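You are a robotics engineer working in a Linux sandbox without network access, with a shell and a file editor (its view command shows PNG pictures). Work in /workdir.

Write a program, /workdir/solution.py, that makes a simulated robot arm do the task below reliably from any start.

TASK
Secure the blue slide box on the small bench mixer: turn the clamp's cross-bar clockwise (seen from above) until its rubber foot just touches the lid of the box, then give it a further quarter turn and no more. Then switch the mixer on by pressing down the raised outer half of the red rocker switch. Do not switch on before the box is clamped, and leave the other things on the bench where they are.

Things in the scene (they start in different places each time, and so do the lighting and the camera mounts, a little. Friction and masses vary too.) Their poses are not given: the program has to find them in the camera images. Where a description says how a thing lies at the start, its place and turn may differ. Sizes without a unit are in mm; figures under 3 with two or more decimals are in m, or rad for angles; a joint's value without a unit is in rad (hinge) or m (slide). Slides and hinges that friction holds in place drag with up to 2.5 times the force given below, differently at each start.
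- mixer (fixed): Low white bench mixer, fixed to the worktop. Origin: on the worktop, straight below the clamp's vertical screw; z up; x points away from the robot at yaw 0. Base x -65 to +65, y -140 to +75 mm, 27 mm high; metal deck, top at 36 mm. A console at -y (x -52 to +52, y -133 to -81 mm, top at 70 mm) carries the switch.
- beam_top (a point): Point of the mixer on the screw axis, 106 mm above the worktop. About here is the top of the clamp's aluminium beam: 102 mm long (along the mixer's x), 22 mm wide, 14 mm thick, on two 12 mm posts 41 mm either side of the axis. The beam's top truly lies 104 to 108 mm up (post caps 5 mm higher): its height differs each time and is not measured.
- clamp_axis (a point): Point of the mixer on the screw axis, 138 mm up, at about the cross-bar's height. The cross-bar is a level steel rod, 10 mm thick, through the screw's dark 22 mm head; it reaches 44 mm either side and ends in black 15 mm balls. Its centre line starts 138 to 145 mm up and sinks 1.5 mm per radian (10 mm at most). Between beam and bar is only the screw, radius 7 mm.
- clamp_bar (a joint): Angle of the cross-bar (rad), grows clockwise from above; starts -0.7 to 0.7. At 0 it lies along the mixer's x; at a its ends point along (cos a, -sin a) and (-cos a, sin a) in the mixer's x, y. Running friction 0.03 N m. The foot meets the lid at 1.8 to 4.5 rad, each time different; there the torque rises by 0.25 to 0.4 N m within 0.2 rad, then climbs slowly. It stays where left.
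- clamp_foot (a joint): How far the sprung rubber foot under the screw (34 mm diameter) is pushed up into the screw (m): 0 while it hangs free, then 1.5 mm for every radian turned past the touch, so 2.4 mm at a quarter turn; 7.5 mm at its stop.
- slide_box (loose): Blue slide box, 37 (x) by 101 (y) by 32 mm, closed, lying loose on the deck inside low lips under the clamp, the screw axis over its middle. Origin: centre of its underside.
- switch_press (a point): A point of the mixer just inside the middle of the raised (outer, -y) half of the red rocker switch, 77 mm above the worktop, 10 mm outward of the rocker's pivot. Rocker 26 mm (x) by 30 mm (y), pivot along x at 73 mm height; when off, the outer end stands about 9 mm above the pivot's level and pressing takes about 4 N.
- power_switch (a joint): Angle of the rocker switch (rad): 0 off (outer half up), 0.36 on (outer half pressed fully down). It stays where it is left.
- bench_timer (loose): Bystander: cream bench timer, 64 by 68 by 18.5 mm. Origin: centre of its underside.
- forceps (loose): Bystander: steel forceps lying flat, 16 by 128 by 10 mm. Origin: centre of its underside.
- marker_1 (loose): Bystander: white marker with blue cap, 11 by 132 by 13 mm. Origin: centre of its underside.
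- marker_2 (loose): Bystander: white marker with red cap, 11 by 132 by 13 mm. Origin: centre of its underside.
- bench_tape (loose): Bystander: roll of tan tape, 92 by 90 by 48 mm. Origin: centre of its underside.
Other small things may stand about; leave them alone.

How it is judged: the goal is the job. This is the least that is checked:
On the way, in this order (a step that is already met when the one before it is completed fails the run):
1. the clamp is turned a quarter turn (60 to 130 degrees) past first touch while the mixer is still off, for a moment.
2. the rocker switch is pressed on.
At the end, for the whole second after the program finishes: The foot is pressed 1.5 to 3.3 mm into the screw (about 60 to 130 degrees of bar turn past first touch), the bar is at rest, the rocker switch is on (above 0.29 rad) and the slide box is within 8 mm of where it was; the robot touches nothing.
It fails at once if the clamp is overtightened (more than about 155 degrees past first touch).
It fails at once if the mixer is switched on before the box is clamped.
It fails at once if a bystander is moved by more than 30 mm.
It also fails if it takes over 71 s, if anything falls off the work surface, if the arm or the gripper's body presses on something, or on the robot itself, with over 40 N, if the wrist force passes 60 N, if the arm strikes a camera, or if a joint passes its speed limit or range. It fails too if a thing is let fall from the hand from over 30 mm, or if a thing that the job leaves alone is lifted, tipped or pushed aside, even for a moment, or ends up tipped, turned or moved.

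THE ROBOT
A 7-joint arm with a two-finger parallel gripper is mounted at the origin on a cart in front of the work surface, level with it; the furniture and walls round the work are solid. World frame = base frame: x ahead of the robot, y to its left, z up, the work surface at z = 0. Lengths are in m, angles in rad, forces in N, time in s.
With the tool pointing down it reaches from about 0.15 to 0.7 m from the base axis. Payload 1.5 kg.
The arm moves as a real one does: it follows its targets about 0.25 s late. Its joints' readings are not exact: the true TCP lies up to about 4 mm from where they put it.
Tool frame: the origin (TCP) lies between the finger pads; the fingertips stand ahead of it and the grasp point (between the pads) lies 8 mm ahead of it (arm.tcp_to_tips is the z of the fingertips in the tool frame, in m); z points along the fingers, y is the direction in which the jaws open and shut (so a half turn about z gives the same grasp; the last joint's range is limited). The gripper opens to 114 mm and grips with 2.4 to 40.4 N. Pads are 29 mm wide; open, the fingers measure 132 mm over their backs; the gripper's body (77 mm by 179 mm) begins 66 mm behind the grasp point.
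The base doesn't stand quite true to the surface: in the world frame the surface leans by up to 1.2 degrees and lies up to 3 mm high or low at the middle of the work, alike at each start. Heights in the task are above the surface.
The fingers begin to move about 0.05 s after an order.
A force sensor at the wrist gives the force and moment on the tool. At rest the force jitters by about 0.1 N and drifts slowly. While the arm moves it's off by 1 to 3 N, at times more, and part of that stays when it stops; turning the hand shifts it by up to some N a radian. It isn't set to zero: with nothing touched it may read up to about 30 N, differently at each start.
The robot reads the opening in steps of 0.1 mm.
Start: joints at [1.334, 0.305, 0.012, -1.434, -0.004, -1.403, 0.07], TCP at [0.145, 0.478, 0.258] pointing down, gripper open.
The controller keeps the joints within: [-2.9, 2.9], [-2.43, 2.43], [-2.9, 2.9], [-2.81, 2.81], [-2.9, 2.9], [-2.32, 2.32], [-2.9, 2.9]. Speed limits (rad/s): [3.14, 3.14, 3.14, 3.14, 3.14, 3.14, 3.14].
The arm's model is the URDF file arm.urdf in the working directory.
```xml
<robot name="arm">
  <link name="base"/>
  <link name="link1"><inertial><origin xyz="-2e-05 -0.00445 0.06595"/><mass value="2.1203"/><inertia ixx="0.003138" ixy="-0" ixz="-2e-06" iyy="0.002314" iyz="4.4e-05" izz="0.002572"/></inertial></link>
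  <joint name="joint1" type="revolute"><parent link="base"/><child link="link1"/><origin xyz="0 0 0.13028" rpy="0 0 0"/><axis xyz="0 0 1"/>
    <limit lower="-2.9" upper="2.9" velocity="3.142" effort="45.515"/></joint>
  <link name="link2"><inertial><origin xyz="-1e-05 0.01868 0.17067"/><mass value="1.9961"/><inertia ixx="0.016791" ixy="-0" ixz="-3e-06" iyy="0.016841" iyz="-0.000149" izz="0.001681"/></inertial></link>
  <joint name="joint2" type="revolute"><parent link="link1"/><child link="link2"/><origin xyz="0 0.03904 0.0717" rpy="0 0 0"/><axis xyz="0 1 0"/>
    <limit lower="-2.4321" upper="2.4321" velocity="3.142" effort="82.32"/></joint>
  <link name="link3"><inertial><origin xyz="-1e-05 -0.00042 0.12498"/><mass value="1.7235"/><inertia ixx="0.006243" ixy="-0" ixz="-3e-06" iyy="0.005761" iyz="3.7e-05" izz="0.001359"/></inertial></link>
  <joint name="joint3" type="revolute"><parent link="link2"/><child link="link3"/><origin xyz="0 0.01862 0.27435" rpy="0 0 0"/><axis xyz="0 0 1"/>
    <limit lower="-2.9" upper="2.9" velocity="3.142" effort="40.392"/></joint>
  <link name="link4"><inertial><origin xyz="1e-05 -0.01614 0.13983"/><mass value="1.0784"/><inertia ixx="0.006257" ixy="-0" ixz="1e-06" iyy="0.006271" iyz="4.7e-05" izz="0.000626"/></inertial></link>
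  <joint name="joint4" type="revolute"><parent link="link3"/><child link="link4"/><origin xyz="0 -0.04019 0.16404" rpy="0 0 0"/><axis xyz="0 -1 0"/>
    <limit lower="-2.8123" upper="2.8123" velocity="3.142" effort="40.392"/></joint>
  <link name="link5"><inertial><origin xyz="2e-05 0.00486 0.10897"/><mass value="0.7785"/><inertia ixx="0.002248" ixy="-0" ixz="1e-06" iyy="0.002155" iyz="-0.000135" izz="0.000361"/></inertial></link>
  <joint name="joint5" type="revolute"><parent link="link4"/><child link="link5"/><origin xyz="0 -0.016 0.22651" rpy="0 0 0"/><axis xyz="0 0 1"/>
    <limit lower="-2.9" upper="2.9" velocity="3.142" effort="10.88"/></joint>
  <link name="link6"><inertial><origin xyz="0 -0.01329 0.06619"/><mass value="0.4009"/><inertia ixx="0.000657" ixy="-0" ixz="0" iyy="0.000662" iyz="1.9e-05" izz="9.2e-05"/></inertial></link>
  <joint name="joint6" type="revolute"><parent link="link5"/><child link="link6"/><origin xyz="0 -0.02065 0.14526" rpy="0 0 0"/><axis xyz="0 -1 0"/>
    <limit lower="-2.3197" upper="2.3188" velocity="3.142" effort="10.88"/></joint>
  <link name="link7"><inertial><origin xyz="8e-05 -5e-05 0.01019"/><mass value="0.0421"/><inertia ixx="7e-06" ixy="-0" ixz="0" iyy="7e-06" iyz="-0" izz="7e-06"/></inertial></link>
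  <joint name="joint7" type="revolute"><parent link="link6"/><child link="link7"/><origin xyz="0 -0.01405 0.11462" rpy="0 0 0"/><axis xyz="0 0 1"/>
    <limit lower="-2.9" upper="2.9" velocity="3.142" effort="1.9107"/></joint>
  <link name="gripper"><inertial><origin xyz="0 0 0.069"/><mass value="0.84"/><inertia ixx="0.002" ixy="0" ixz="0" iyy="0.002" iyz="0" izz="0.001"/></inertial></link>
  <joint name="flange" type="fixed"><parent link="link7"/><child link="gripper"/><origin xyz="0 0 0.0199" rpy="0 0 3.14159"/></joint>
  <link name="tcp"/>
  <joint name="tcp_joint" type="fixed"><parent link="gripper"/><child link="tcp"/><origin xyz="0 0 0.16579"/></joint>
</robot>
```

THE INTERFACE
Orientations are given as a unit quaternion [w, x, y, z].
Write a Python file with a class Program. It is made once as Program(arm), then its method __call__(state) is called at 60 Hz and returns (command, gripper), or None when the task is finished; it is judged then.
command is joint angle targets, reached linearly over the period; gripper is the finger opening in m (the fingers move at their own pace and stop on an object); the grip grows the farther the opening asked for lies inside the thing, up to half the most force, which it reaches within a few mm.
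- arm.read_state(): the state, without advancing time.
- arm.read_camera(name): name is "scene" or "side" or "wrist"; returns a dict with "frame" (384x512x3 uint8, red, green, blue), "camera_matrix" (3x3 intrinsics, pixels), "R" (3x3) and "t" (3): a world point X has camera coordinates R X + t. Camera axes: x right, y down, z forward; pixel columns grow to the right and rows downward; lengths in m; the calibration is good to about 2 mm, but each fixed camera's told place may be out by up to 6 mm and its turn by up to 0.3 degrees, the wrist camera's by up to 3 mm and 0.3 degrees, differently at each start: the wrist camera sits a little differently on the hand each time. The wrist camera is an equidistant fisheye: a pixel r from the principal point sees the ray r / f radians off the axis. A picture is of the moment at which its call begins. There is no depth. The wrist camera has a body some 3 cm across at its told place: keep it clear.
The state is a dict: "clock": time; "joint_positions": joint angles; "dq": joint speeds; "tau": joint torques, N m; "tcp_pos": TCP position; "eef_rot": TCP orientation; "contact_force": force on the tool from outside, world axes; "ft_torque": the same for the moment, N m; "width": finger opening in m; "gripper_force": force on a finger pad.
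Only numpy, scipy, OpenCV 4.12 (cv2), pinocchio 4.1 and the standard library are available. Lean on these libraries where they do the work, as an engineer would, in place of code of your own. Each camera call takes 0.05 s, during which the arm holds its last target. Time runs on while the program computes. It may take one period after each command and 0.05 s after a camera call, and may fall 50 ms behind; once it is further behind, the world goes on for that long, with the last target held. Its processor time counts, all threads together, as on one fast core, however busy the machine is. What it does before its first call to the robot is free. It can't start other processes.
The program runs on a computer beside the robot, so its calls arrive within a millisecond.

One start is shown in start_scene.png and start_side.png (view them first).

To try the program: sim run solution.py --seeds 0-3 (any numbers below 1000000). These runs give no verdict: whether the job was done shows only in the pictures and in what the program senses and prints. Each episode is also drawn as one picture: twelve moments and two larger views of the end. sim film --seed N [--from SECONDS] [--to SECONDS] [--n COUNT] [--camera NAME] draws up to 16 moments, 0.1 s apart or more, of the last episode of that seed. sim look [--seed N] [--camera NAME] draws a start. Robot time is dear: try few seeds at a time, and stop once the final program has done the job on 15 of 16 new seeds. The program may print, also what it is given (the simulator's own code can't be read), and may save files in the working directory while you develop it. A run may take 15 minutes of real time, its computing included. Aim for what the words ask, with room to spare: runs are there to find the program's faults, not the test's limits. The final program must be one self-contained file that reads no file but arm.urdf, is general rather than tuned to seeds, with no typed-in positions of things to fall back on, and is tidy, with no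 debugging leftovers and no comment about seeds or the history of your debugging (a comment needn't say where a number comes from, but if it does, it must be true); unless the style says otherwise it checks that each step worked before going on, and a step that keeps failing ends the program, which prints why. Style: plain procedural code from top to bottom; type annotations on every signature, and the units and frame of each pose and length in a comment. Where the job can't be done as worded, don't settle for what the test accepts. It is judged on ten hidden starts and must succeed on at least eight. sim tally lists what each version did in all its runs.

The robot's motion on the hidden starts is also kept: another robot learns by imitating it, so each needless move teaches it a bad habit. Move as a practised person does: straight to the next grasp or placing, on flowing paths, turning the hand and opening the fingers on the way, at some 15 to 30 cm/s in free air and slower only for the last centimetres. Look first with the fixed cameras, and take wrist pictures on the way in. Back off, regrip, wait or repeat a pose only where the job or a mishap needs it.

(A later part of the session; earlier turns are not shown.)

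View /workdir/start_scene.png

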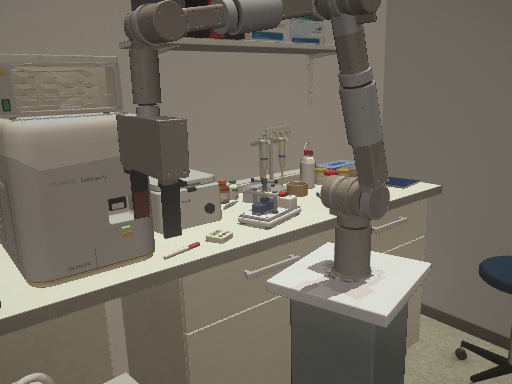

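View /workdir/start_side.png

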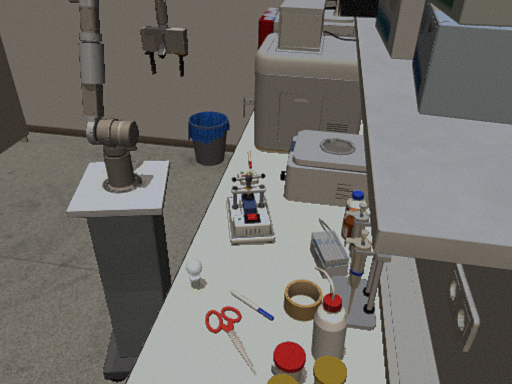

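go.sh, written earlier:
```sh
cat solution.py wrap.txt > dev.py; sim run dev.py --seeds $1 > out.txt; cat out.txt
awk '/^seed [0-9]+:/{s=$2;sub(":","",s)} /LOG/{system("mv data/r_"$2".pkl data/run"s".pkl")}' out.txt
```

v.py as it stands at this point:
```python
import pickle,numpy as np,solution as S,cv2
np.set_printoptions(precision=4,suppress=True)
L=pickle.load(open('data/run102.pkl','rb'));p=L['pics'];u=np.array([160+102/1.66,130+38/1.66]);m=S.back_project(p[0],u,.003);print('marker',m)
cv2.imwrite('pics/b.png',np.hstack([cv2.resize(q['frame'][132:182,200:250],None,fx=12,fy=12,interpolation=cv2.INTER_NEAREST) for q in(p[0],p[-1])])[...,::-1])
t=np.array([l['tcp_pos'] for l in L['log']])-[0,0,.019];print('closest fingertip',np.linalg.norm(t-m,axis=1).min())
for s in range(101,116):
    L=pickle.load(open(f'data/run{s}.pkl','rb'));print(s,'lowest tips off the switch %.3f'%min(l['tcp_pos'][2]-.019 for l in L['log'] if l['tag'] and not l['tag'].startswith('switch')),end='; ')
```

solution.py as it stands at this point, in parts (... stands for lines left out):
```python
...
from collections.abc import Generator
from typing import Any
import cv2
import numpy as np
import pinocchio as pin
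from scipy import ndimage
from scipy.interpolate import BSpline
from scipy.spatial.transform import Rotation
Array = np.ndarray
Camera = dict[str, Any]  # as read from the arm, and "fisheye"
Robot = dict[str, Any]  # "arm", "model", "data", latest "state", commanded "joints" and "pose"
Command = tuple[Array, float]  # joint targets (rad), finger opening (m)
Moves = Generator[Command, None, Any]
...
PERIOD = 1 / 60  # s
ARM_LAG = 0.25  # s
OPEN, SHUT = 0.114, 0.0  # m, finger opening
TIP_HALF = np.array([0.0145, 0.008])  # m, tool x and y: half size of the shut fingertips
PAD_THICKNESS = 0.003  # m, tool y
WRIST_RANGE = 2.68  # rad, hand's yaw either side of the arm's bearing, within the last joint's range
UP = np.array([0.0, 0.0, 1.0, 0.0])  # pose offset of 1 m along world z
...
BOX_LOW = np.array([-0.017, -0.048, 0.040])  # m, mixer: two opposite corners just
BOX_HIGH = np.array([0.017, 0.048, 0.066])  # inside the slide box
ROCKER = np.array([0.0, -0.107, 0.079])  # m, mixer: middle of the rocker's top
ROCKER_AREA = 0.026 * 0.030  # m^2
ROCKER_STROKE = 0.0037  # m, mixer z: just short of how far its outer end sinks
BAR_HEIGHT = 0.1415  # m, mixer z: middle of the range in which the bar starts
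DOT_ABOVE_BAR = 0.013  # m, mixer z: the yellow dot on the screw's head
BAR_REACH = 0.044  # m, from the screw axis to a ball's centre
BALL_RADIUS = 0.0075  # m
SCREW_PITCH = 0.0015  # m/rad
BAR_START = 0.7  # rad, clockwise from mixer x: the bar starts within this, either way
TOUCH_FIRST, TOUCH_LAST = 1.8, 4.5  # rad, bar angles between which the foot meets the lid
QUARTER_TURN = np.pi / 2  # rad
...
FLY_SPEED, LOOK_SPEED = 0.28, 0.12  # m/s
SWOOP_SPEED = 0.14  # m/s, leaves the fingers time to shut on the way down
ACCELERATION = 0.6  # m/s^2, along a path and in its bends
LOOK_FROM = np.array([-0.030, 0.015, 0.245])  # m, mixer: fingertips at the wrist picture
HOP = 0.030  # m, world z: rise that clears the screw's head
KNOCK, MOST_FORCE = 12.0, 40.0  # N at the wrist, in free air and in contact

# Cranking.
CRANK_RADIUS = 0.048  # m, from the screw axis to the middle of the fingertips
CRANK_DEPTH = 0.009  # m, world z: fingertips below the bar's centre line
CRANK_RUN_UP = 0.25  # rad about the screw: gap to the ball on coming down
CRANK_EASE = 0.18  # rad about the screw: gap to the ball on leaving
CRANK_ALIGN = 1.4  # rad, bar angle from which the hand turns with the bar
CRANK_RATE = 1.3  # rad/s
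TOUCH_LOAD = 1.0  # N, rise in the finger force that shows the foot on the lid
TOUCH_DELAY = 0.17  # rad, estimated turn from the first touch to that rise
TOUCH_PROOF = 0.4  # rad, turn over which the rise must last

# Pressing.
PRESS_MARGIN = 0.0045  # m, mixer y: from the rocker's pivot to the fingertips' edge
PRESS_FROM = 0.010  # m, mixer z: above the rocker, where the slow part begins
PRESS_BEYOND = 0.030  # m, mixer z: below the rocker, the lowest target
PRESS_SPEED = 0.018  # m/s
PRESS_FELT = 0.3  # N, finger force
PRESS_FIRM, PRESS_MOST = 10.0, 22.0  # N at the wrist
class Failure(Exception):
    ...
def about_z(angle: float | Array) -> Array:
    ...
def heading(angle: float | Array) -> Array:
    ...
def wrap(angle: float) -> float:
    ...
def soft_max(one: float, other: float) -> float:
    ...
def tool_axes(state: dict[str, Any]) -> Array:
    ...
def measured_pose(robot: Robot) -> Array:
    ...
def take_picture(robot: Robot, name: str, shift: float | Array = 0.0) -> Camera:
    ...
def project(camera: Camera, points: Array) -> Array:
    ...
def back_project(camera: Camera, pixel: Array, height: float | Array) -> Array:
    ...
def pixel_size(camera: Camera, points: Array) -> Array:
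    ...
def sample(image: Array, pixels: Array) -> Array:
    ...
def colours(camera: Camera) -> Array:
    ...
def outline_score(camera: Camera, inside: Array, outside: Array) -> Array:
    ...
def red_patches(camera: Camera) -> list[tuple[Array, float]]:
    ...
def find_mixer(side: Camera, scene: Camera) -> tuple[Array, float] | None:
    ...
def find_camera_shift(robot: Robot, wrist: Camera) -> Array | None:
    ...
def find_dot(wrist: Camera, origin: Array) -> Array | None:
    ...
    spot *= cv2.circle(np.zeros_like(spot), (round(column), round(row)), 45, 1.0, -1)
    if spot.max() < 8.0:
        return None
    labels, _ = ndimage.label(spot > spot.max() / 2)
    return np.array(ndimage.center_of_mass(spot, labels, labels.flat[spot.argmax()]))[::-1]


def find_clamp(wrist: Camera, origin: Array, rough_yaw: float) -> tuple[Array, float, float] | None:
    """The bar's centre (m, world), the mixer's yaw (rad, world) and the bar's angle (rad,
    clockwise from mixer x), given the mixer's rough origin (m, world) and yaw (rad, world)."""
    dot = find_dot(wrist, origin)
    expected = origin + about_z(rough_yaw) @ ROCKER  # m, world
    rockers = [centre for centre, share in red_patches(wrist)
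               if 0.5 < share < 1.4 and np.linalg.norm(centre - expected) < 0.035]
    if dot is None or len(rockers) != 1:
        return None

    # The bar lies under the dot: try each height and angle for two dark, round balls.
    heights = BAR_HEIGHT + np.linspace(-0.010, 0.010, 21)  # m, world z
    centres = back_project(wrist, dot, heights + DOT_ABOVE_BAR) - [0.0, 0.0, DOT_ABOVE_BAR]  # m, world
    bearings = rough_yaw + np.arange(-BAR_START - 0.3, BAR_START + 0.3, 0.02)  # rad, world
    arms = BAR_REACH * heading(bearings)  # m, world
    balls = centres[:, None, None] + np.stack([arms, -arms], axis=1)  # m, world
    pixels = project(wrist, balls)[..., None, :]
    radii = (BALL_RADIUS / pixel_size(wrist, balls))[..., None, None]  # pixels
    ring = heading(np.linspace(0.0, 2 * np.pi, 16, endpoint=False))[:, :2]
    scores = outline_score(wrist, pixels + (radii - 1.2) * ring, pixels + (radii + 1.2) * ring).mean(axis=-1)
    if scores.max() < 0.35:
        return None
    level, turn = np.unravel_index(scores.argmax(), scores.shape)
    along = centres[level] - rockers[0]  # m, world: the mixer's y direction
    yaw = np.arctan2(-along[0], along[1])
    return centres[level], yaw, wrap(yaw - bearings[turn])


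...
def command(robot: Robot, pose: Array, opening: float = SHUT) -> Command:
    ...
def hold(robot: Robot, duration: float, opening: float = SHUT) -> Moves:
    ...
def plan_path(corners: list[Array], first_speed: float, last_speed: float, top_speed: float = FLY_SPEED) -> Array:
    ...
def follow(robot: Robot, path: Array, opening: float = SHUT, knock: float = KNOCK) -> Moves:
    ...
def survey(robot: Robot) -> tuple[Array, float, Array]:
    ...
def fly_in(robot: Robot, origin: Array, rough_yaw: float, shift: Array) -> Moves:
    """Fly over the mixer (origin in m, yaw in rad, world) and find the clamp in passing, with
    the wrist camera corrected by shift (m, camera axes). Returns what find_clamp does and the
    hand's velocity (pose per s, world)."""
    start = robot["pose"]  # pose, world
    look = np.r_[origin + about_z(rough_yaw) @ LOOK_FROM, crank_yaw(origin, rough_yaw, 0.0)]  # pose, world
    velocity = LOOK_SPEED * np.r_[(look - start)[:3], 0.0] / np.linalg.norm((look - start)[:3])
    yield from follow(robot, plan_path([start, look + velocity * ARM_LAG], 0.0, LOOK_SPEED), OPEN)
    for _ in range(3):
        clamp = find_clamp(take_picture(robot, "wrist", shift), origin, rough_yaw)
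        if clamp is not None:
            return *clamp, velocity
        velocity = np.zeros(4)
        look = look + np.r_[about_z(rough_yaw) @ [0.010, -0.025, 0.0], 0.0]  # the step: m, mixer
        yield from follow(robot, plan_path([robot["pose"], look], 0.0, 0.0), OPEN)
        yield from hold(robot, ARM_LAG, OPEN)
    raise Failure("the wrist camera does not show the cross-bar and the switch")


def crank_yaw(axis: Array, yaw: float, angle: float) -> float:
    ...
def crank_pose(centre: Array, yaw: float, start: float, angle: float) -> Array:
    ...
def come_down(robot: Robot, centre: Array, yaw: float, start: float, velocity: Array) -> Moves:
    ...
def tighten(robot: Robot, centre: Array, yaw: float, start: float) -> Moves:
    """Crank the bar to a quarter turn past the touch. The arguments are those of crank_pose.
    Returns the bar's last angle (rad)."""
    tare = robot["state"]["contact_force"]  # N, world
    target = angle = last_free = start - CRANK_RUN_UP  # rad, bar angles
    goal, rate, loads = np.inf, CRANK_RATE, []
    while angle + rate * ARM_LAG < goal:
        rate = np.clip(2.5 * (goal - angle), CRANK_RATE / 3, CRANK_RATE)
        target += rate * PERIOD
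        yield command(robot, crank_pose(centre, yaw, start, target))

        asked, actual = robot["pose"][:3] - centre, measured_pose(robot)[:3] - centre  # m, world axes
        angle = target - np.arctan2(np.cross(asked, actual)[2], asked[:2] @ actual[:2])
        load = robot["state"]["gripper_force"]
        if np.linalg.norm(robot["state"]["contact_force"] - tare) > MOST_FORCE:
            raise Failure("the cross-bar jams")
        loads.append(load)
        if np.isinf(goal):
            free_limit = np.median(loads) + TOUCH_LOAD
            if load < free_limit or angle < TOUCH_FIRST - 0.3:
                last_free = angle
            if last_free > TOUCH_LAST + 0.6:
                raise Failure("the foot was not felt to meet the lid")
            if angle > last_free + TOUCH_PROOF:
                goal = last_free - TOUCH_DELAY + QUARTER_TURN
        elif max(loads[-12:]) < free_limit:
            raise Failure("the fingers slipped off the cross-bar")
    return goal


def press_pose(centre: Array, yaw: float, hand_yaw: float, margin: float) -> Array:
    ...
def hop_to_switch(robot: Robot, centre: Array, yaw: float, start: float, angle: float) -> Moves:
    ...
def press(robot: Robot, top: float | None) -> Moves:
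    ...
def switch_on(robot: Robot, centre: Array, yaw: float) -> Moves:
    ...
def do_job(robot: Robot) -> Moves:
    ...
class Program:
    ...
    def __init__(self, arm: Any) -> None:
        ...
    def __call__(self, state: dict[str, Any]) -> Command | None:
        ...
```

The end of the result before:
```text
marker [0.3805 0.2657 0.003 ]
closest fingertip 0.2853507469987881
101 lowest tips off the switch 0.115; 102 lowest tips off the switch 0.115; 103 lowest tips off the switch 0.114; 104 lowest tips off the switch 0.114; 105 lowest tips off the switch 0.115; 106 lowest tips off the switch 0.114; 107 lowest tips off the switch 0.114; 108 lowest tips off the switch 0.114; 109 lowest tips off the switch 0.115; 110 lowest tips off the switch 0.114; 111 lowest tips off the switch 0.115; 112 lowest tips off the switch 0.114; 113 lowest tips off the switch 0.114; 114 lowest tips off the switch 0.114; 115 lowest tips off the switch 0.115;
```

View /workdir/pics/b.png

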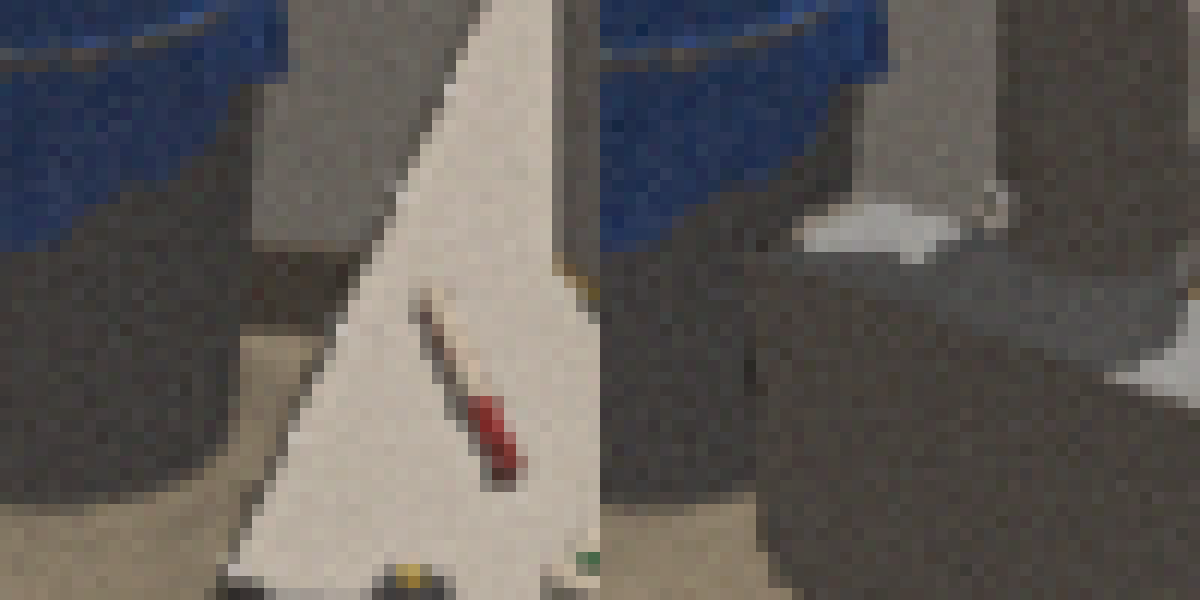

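```bash
cd /workdir; cat > idle.py <<'E'
class Program:
    def __init__(s, arm): pass
    def __call__(s, st): return None
E
rm -f films.txt; for s in $(seq 101 115); do sim film --seed $s --n 2 --camera scene | grep -o '/workdir.*png' >> films.txt; done
python - <<'E'
import cv2,numpy as np
T=[]
for f in open('films.txt').read().split():
    im=cv2.imread(f).astype(np.float32);h=im.shape[0];w=h*4//3;a,b=im[:,:w],im[:,w:2*w]
    o=a*.5;o[...,1]+=np.clip((np.abs(a-b).max(2)-5)*12,0,255);o=np.clip(o,0,255).astype(np.uint8)[int(h*.3):int(h*.75),int(w*.25):int(w*.75)]
    o=cv2.resize(o,(500,338));cv2.putText(o,f[-7:-4],(3,20),0,.7,(255,255,255),2);T.append(o)
print(im.shape);T.append(T[0]*0);cv2.imwrite('pics/b.png',np.vstack([np.hstack(T[i*4:i*4+4]) for i in range(4)]))
E
sim film --seed 110 --from 5.5 --to 10 --n 6 --camera side | grep -o '/workdir.*png' | xargs -I{} cp {} pics/c.png
sim run idle.py --seeds 101-115 | tail -1; sim tally | tail -1
```

View /workdir/pics/b.png

```text
(450, 1200, 3)
15 run
version 10, idle.py: 15 runs, on seeds 101-115; peak wrist force 0 N, highest fall 0 mm, largest shift of a thing to be left alone 0 mm
```

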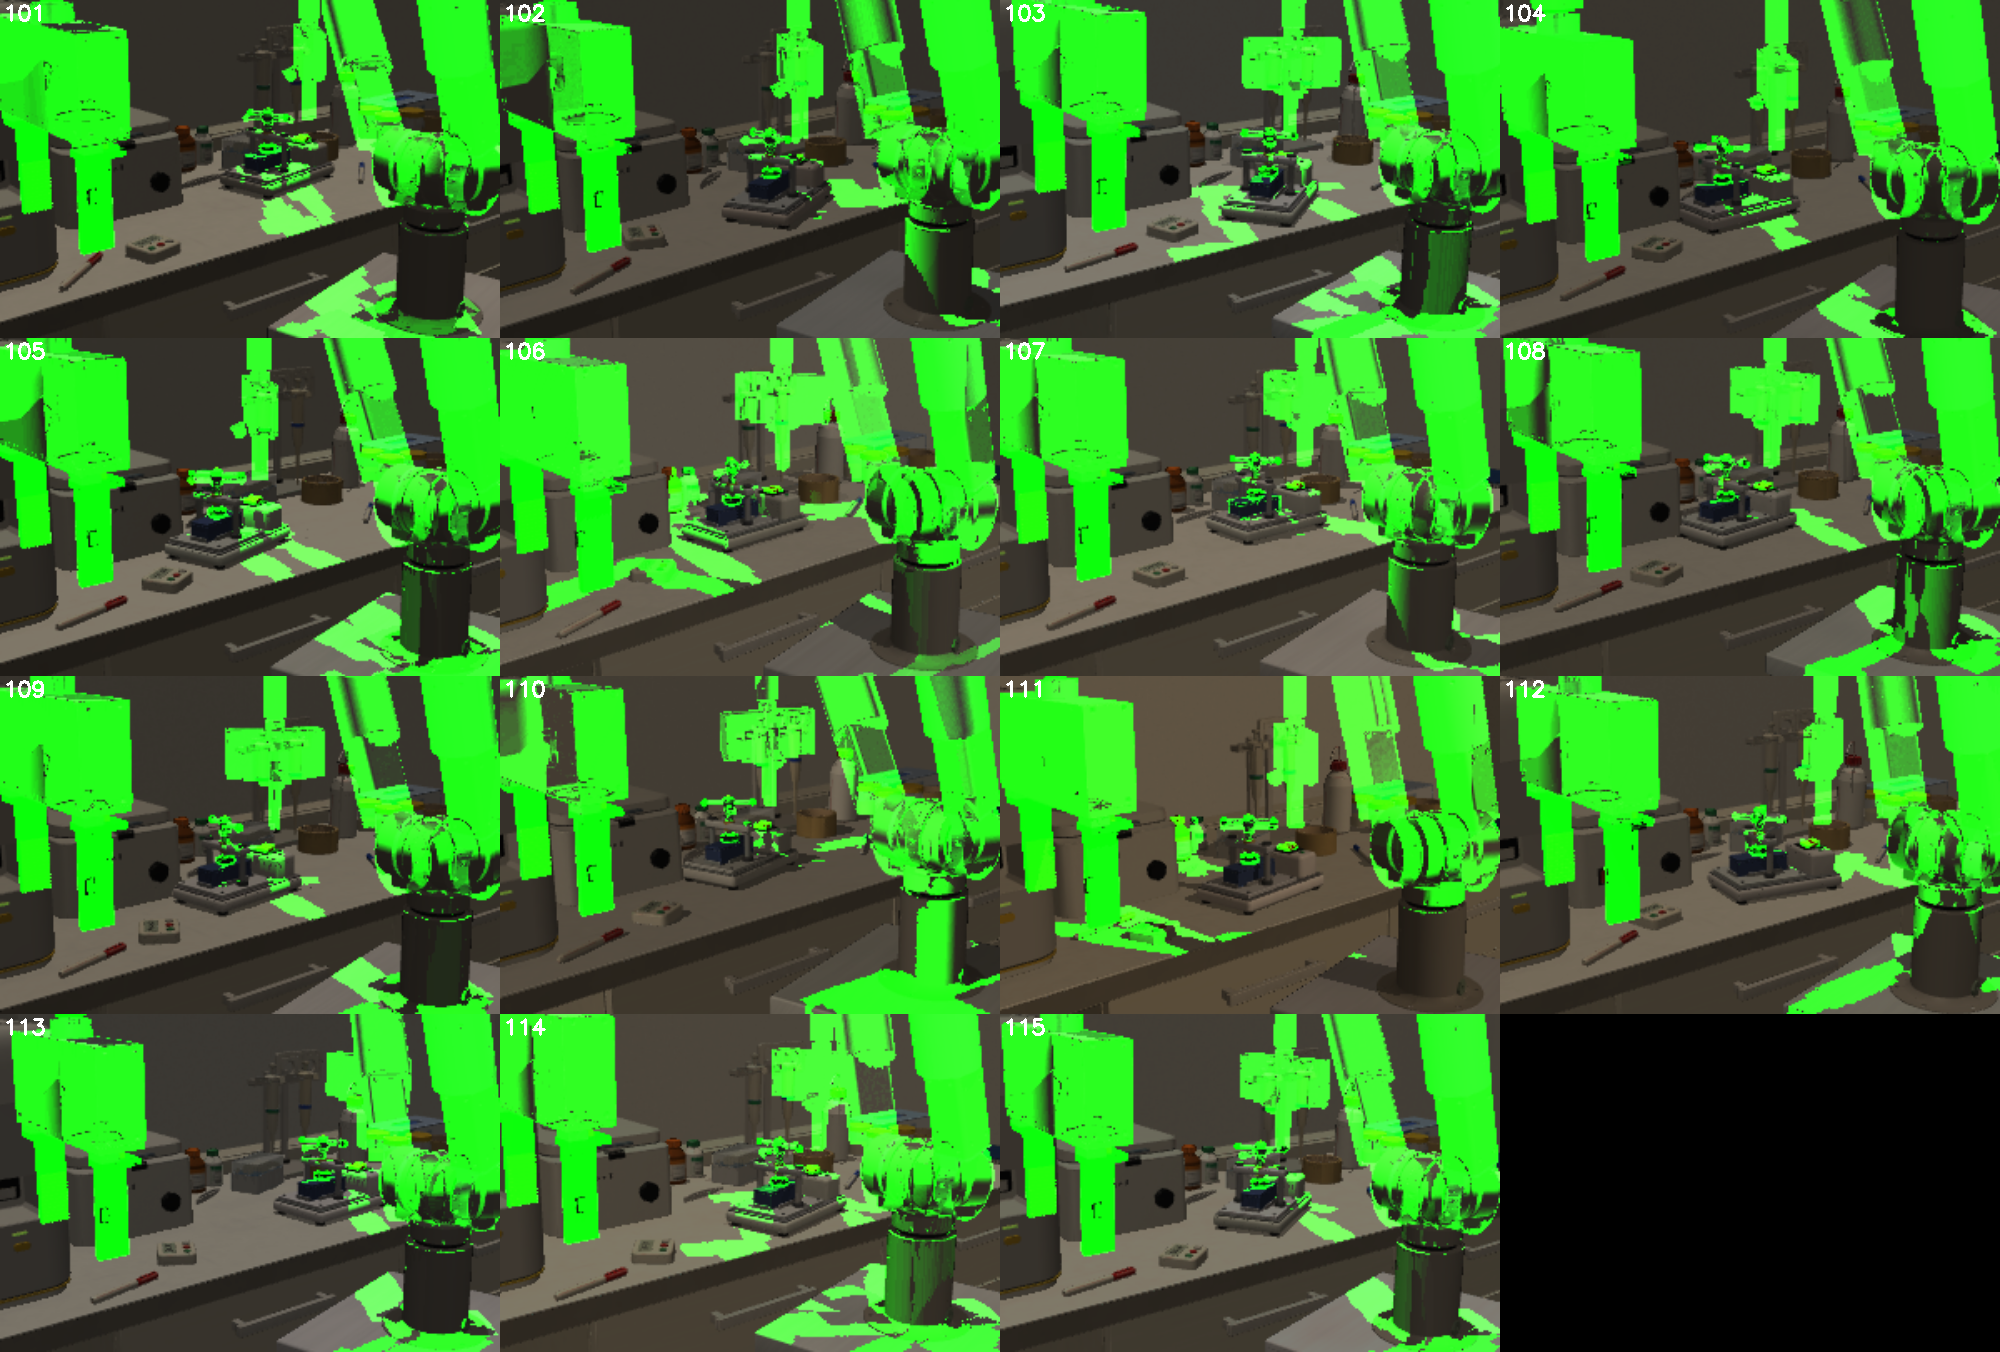

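```bash
cd /workdir; sim run solution.py --seeds 107 | head -3; sim tally | grep solution.py
f=$(sim film --seed 107 --from 7.2 --to 10.0 --n 8 --camera side | grep -o '/workdir.*png'); python - $f <<'E'
import cv2,numpy as np,sys,pickle,solution as S
f=[x for x in open('films.txt').read().split() if '107' in x][0]
im=cv2.imread(f);a,b=im[:,:600],im[:,600:];R=[cv2.resize(x[195:255,268:338],(490,420),interpolation=cv2.INTER_NEAREST) for x in(a,b,cv2.multiply(cv2.absdiff(a,b),(5,5,5,0)),a*0)]
im=cv2.imread(sys.argv[1]);print(im.shape)
L=pickle.load(open('data/run107.pkl','rb'));c=dict(L['ret'])['find_clamp'][0];u=S.project(L['pics'][0],c*[1,1,.6])
n=4 if im.shape[0]==450 else 3;w=1200//n;h=w*3//4;u*=w/512
T=[cv2.resize(cv2.getRectSubPix(im,(63,54),(round(u[0])+w*(i%n),round(u[1])+h*(i//n)+.5)),(490,420),interpolation=cv2.INTER_CUBIC) for i in range(8)]
cv2.imwrite('pics/b.png',np.vstack([np.hstack(R),np.hstack(T[:4]),np.hstack(T[4:])]))
E
```

View /workdir/pics/b.png

```text
seed 107: ran (14.42 s)
  peaks (forces smoothed over 0.04 s; joint_speed as a share of its limit): {'wrist_N': 14.39, 'joint_speed': 0.42}
seed 107 drawn, picture: /workdir/pics/film_61_107.png
version 9, solution.py as it stands: 2 runs, on seeds 107,116; peak wrist force 16 N, highest fall 0 mm, largest shift of a thing to be left alone 4 mm
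(900, 1200, 3)
```

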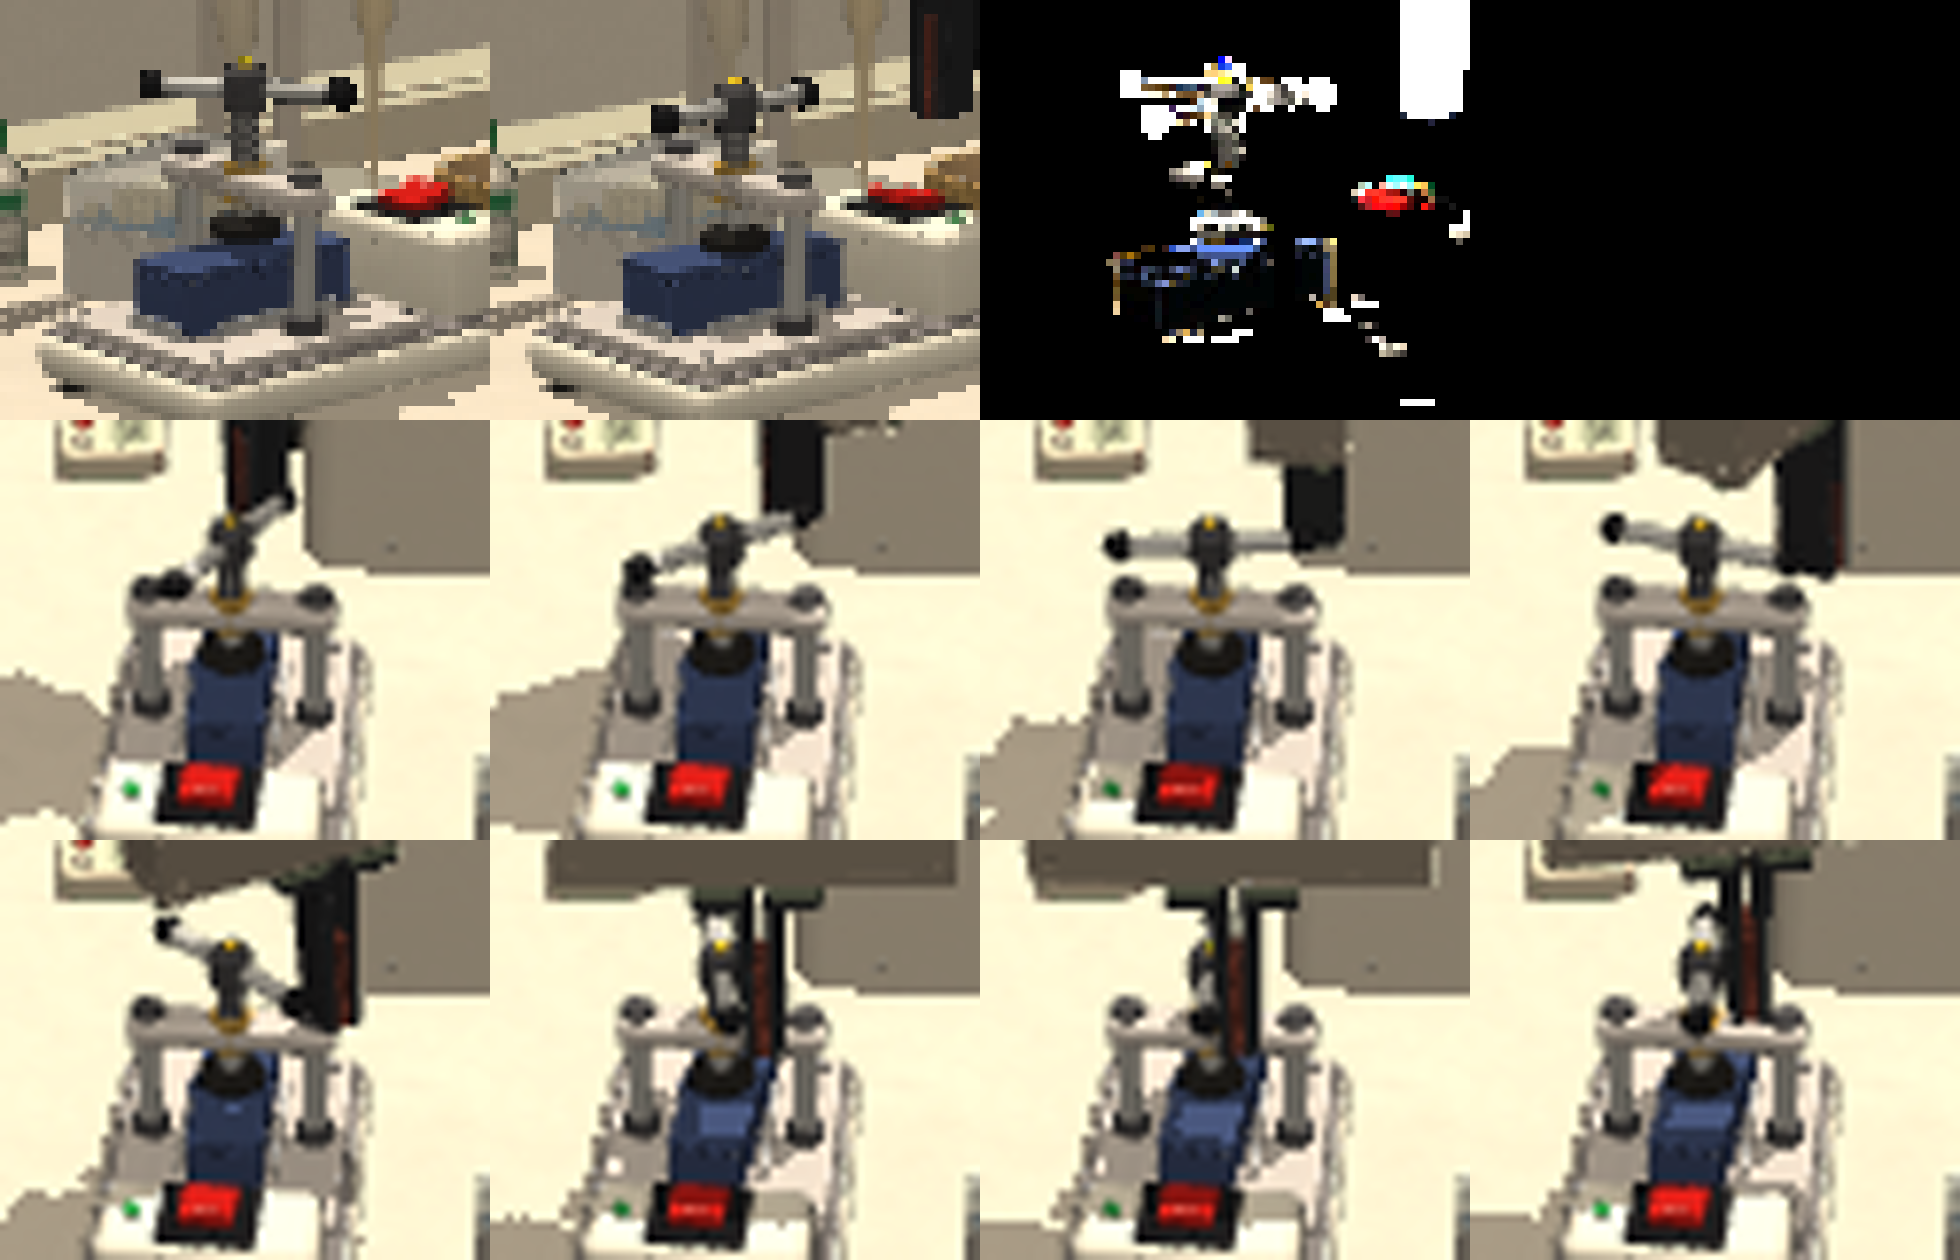

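```bash
cd /workdir; sed 's|rate = np.clip(2.5 \* (goal - angle), CRANK_RATE / 3, CRANK_RATE)|rate = CRANK_RATE if angle < last_free + 0.05 else 0.4|' solution.py > slow.py; diff solution.py slow.py; sim run slow.py --seeds 107 | head -3; sim tally | tail -1
```

```text
393c393
<         rate = np.clip(2.5 * (goal - angle), CRANK_RATE / 3, CRANK_RATE)
---
>         rate = CRANK_RATE if angle < last_free + 0.05 else 0.4
seed 107: ran (15.98 s)
  peaks (forces smoothed over 0.04 s; joint_speed as a share of its limit): {'wrist_N': 14.32, 'joint_speed': 0.41}
seed 107 drawn, picture: /workdir/pics/film_62_107.png
version 11, slow.py: 1 runs, on seeds 107; peak wrist force 14 N, highest fall 0 mm, largest shift of a thing to be left alone 0 mm
```

```bash
cd /workdir; python - <<'E'
s=open('solution.py').read()
s=s.replace("        rate = np.clip(2.5 * (goal - angle), CRANK_RATE / 3, CRANK_RATE)\n","        rate += 0.25 * ((TIGHTEN_RATE if angle > last_free else CRANK_RATE) - rate)\n")
s=s.replace("CRANK_RATE = 1.3  # rad/s\n","CRANK_RATE = 1.3  # rad/s, while the foot hangs free\nTIGHTEN_RATE = 0.45  # rad/s, slow so that the foot does not drag the box round\n")
open('solution.py','w').write(s)
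E
md5sum solution.py; sh go.sh 107,201-206 | grep -v -e printed -e drawn -e LOG; python an.py 107 $(seq 201 206); sim tally | tail -1
```

View /workdir/pics/a.png

```text
bca079a5634c3b7d944928269d68d476  solution.py
seed 107: ran (15.75 s)
  peaks (forces smoothed over 0.04 s; joint_speed as a share of its limit): {'wrist_N': 14.33, 'joint_speed': 0.41}
seed 201: ran (15.42 s)
  peaks (forces smoothed over 0.04 s; joint_speed as a share of its limit): {'wrist_N': 14.36, 'joint_speed': 0.41}
seed 202: ran (14.85 s)
  peaks (forces smoothed over 0.04 s; joint_speed as a share of its limit): {'wrist_N': 16.27, 'joint_speed': 0.41}
seed 203: ran (15.25 s)
  peaks (forces smoothed over 0.04 s; joint_speed as a share of its limit): {'wrist_N': 15.81, 'joint_speed': 0.46}
seed 204: ran (14.93 s)
  peaks (forces smoothed over 0.04 s; joint_speed as a share of its limit): {'wrist_N': 15.96, 'joint_speed': 0.41}
seed 205: ran (15.22 s)
  peaks (forces smoothed over 0.04 s; joint_speed as a share of its limit): {'wrist_N': 14.11, 'joint_speed': 0.42}
seed 206: ran (15.13 s)
  peaks (forces smoothed over 0.04 s; joint_speed as a share of its limit): {'wrist_N': 15.74, 'joint_speed': 0.41}
7 run
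107 T 14.4 yaw -0.29 a0 -0.70 z 137 onset 3.04 past onset 89 past half 74 end-goal -0.03 load 0.29/3.1 pre 0.0 w 8 relz 0.9 | met 77.7 stroke 4.6 F 15 e [ 0.6 -1.6] pics 5
201 T 14.1 yaw 0.04 a0 -0.49 z 138 onset 2.47 past onset 90 past half 72 end-goal -0.03 load 0.29/3.6 pre 0.0 w 6 relz -0.6 | met 78.0 stroke 4.5 F 15 e [ 0.4 -1.9] pics 5
202 T 13.5 yaw -0.33 a0 -0.00 z 138 onset 3.34 past onset 88 past half 74 end-goal -0.04 load 0.28/3.0 pre 0.0 w 4 relz 0.3 | met 79.9 stroke 4.5 F 17 e [ 0.7 -1.3] pics 5
203 T 13.9 yaw -0.48 a0 0.28 z 134 onset 3.47 past onset 91 past half 75 end-goal -0.04 load 0.28/2.9 pre 0.0 w 1 relz 0.3 | met 79.0 stroke 4.8 F 16 e [ 0.4 -1.6] pics 5
204 T 13.6 yaw -0.21 a0 -0.57 z 138 onset 2.27 past onset 87 past half 72 end-goal -0.04 load 0.27/3.6 pre 0.0 w 8 relz -0.2 | met 79.6 stroke 4.7 F 17 e [ 0.5 -1.4] pics 5
205 T 13.9 yaw 0.03 a0 -0.10 z 138 onset 3.13 past onset 91 past half 73 end-goal -0.02 load 0.27/3.5 pre 0.0 w 8 relz 0.9 | met 78.7 stroke 4.6 F 15 e [ 1.1 -1.4] pics 5
206 T 13.8 yaw -0.24 a0 0.51 z 134 onset 4.11 past onset 89 past half 79 end-goal -0.02 load 0.29/2.4 pre 0.0 w 2 relz 4.8 | met 79.6 stroke 5.1 F 16 e [ 0.6 -1.6] pics 5
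The program as it stands hasn't run.
```

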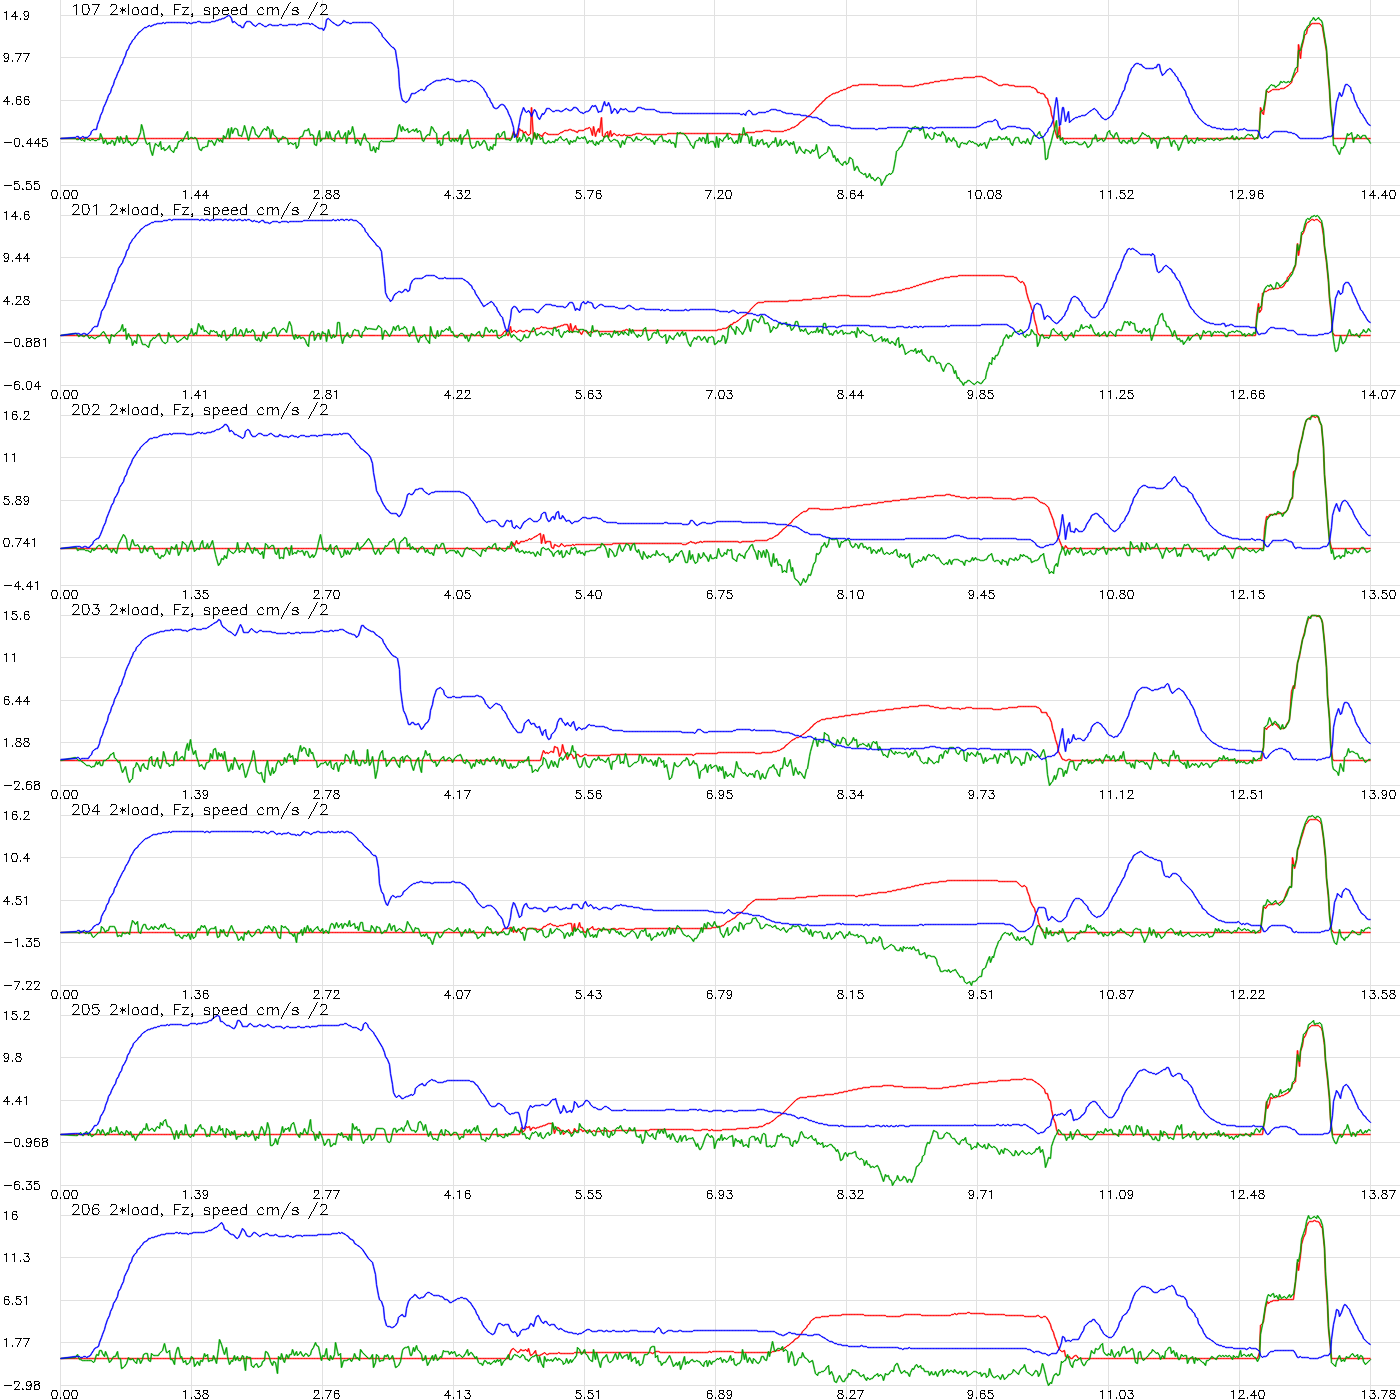

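```bash
cd /workdir; sh go.sh 207-213 | grep -v -e printed -e drawn -e LOG; python an.py $(seq 207 213); sim run solution.py --seeds 214-216 | grep -v drawn; sim tally | tail -3; md5sum solution.py; grep -n -i -e seed -e 'print(' -e 'open(' solution.py
rm -f films.txt; for s in $(seq 201 216); do sim film --seed $s --n 2 --camera scene | grep -o '/workdir.*png' >> films.txt; done
python - <<'E'
import cv2,numpy as np
T=[]
for f in open('films.txt').read().split():
    im=cv2.imread(f);r=im[200:280,240:380].astype(np.float32);m=cv2.GaussianBlur(r[...,0]-r[...,2],None,5);v,u=np.unravel_index(m.argmax(),m.shape);v+=200;u+=240
    o=np.hstack([cv2.resize(im[v-36:v+18,u-20+k:u+42+k],None,fx=4,fy=4,interpolation=cv2.INTER_CUBIC) for k in(0,600)]);cv2.putText(o,f[-7:-4],(3,20),0,.7,(255,255,255),2);T.append(o)
cv2.imwrite('pics/b.png',np.vstack([np.hstack(T[i*4:i*4+4]) for i in range(4)]))
E
```

View /workdir/pics/b.png

```text
seed 207: ran (15.27 s)
  peaks (forces smoothed over 0.04 s; joint_speed as a share of its limit): {'wrist_N': 16.33, 'joint_speed': 0.42}
seed 208: ran (16.08 s)
  peaks (forces smoothed over 0.04 s; joint_speed as a share of its limit): {'wrist_N': 15.31, 'joint_speed': 0.42}
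seed 209: ran (15.85 s)
  peaks (forces smoothed over 0.04 s; joint_speed as a share of its limit): {'wrist_N': 14.28, 'joint_speed': 0.42}
seed 210: ran (14.67 s)
  peaks (forces smoothed over 0.04 s; joint_speed as a share of its limit): {'wrist_N': 14.62, 'joint_speed': 0.42}
seed 211: ran (15.42 s)
  peaks (forces smoothed over 0.04 s; joint_speed as a share of its limit): {'wrist_N': 16.64, 'joint_speed': 0.42}
seed 212: ran (15.58 s)
  peaks (forces smoothed over 0.04 s; joint_speed as a share of its limit): {'wrist_N': 11.49, 'joint_speed': 0.46}
seed 213: ran (15.73 s)
  peaks (forces smoothed over 0.04 s; joint_speed as a share of its limit): {'wrist_N': 16.27, 'joint_speed': 0.42}
7 run
207 T 13.9 yaw -0.21 a0 0.11 z 139 onset 4.02 past onset 87 past half 76 end-goal -0.05 load 0.27/2.6 pre 0.0 w 6 relz 3.7 | met 79.6 stroke 4.8 F 16 e [ 0.5 -1.6] pics 5
208 T 14.7 yaw 0.01 a0 -0.66 z 142 onset 4.05 past onset 89 past half 78 end-goal -0.02 load 0.28/2.5 pre 0.0 w 10 relz 5.1 | met 78.4 stroke 4.7 F 15 e [ 0.2 -2.1] pics 5
209 T 14.5 yaw -0.36 a0 -0.68 z 141 onset 3.87 past onset 89 past half 79 end-goal -0.01 load 0.28/2.4 pre 0.0 w 8 relz -0.2 | met 79.6 stroke 4.7 F 15 e [ 0.9 -0.8] pics 5
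210 T 13.3 yaw 0.04 a0 0.53 z 131 onset 2.99 past onset 90 past half 76 end-goal -0.03 load 0.30/2.8 pre 0.0 w 1 relz 0.7 | met 78.7 stroke 5.1 F 15 e [ 0.5 -1.9] pics 5
211 T 14.1 yaw 0.17 a0 0.01 z 140 onset 4.24 past onset 89 past half 78 end-goal -0.03 load 0.27/2.4 pre 0.0 w 10 relz 6.2 | met 79.6 stroke 5.1 F 16 e [ 0.3 -2.1] pics 5
212 T 14.2 yaw 0.41 a0 0.13 z 139 onset 4.44 past onset 91 past half 80 end-goal -0.02 load 0.28/2.3 pre 0.0 w 10 relz 6.1 | met 78.7 stroke 4.9 F 12 e [ 0.  -2.3] pics 5
213 T 14.4 yaw -0.10 a0 -0.30 z 142 onset 4.03 past onset 90 past half 80 end-goal -0.01 load 0.28/2.4 pre 0.0 w 12 relz 5.8 | met 79.0 stroke 4.9 F 16 e [ 0.1 -2.3] pics 5
seed 214: ran (15.35 s)
  peaks (forces smoothed over 0.04 s; joint_speed as a share of its limit): {'wrist_N': 16.29, 'joint_speed': 0.43}
seed 215: ran (15.77 s)
  peaks (forces smoothed over 0.04 s; joint_speed as a share of its limit): {'wrist_N': 12.99, 'joint_speed': 0.42}
seed 216: ran (14.95 s)
  peaks (forces smoothed over 0.04 s; joint_speed as a share of its limit): {'wrist_N': 15.08, 'joint_speed': 0.41}
3 run
version 11, slow.py: 1 runs, on seeds 107; peak wrist force 14 N, highest fall 0 mm, largest shift of a thing to be left alone 0 mm
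version 12, dev.py: 14 runs, on seeds 107,201-213; peak wrist force 17 N, highest fall 0 mm, largest shift of a thing to be left alone 0 mm
version 13, solution.py as it stands: 3 runs, on seeds 214-216; peak wrist force 16 N, highest fall 0 mm, largest shift of a thing to be left alone 0 mm
bca079a5634c3b7d944928269d68d476  solution.py
478:        print(f"Stopped: {failure}.")
```

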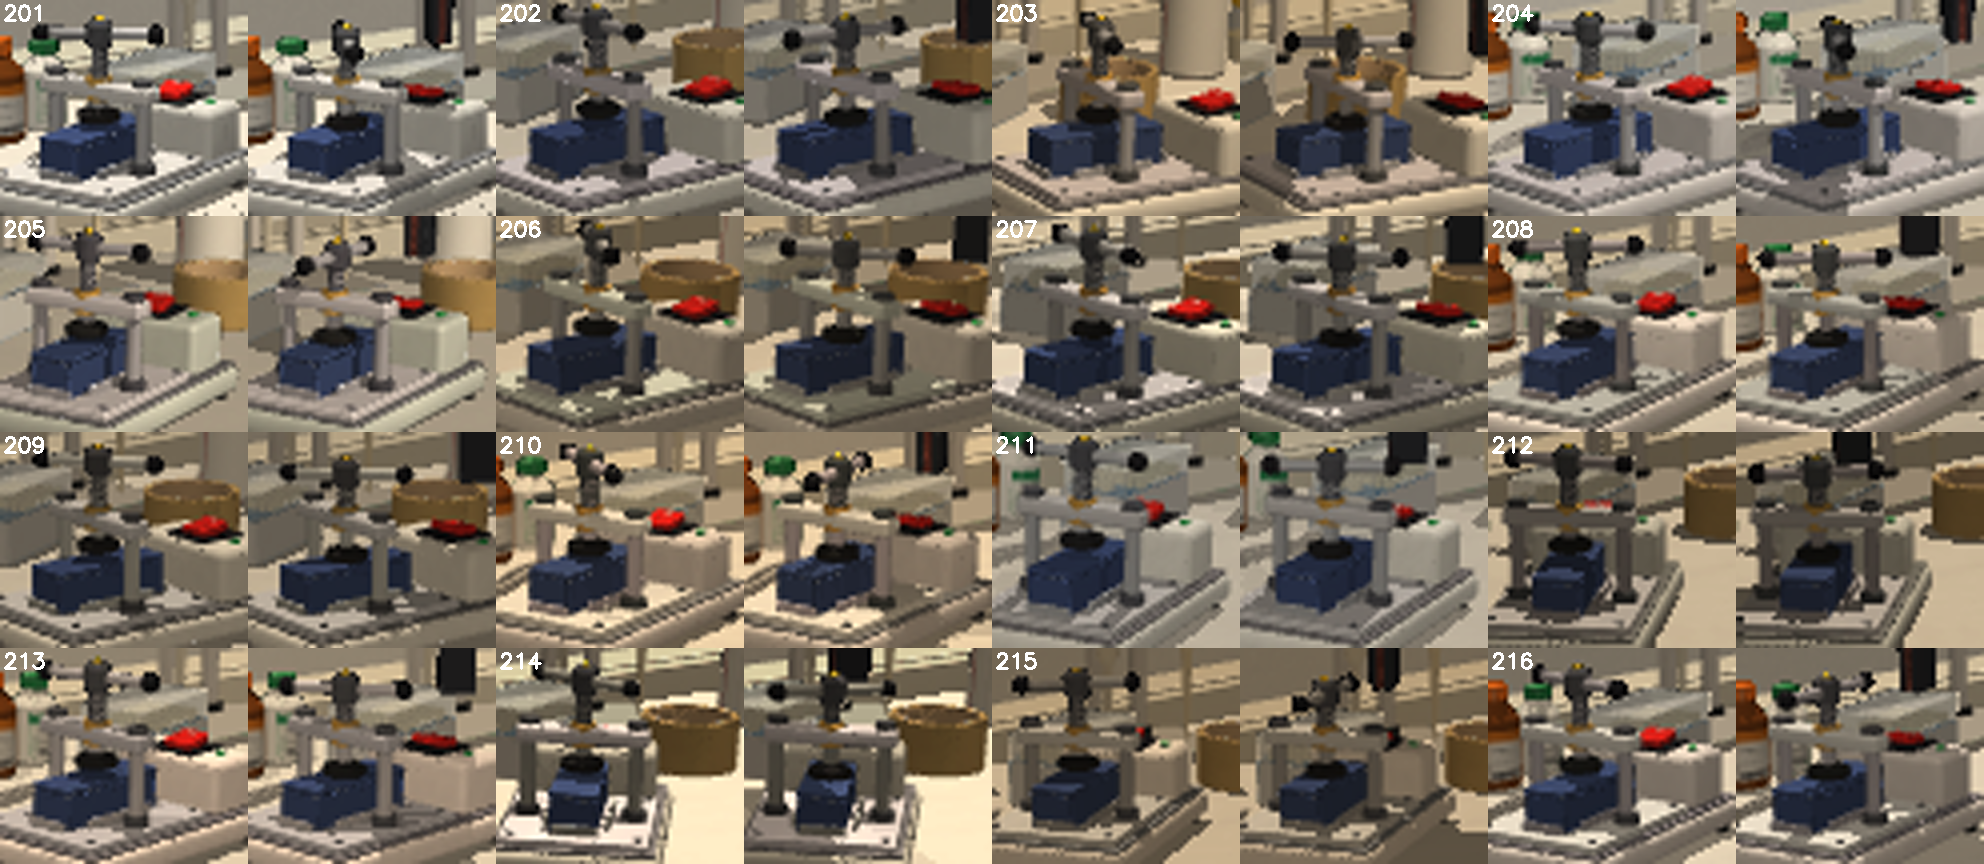

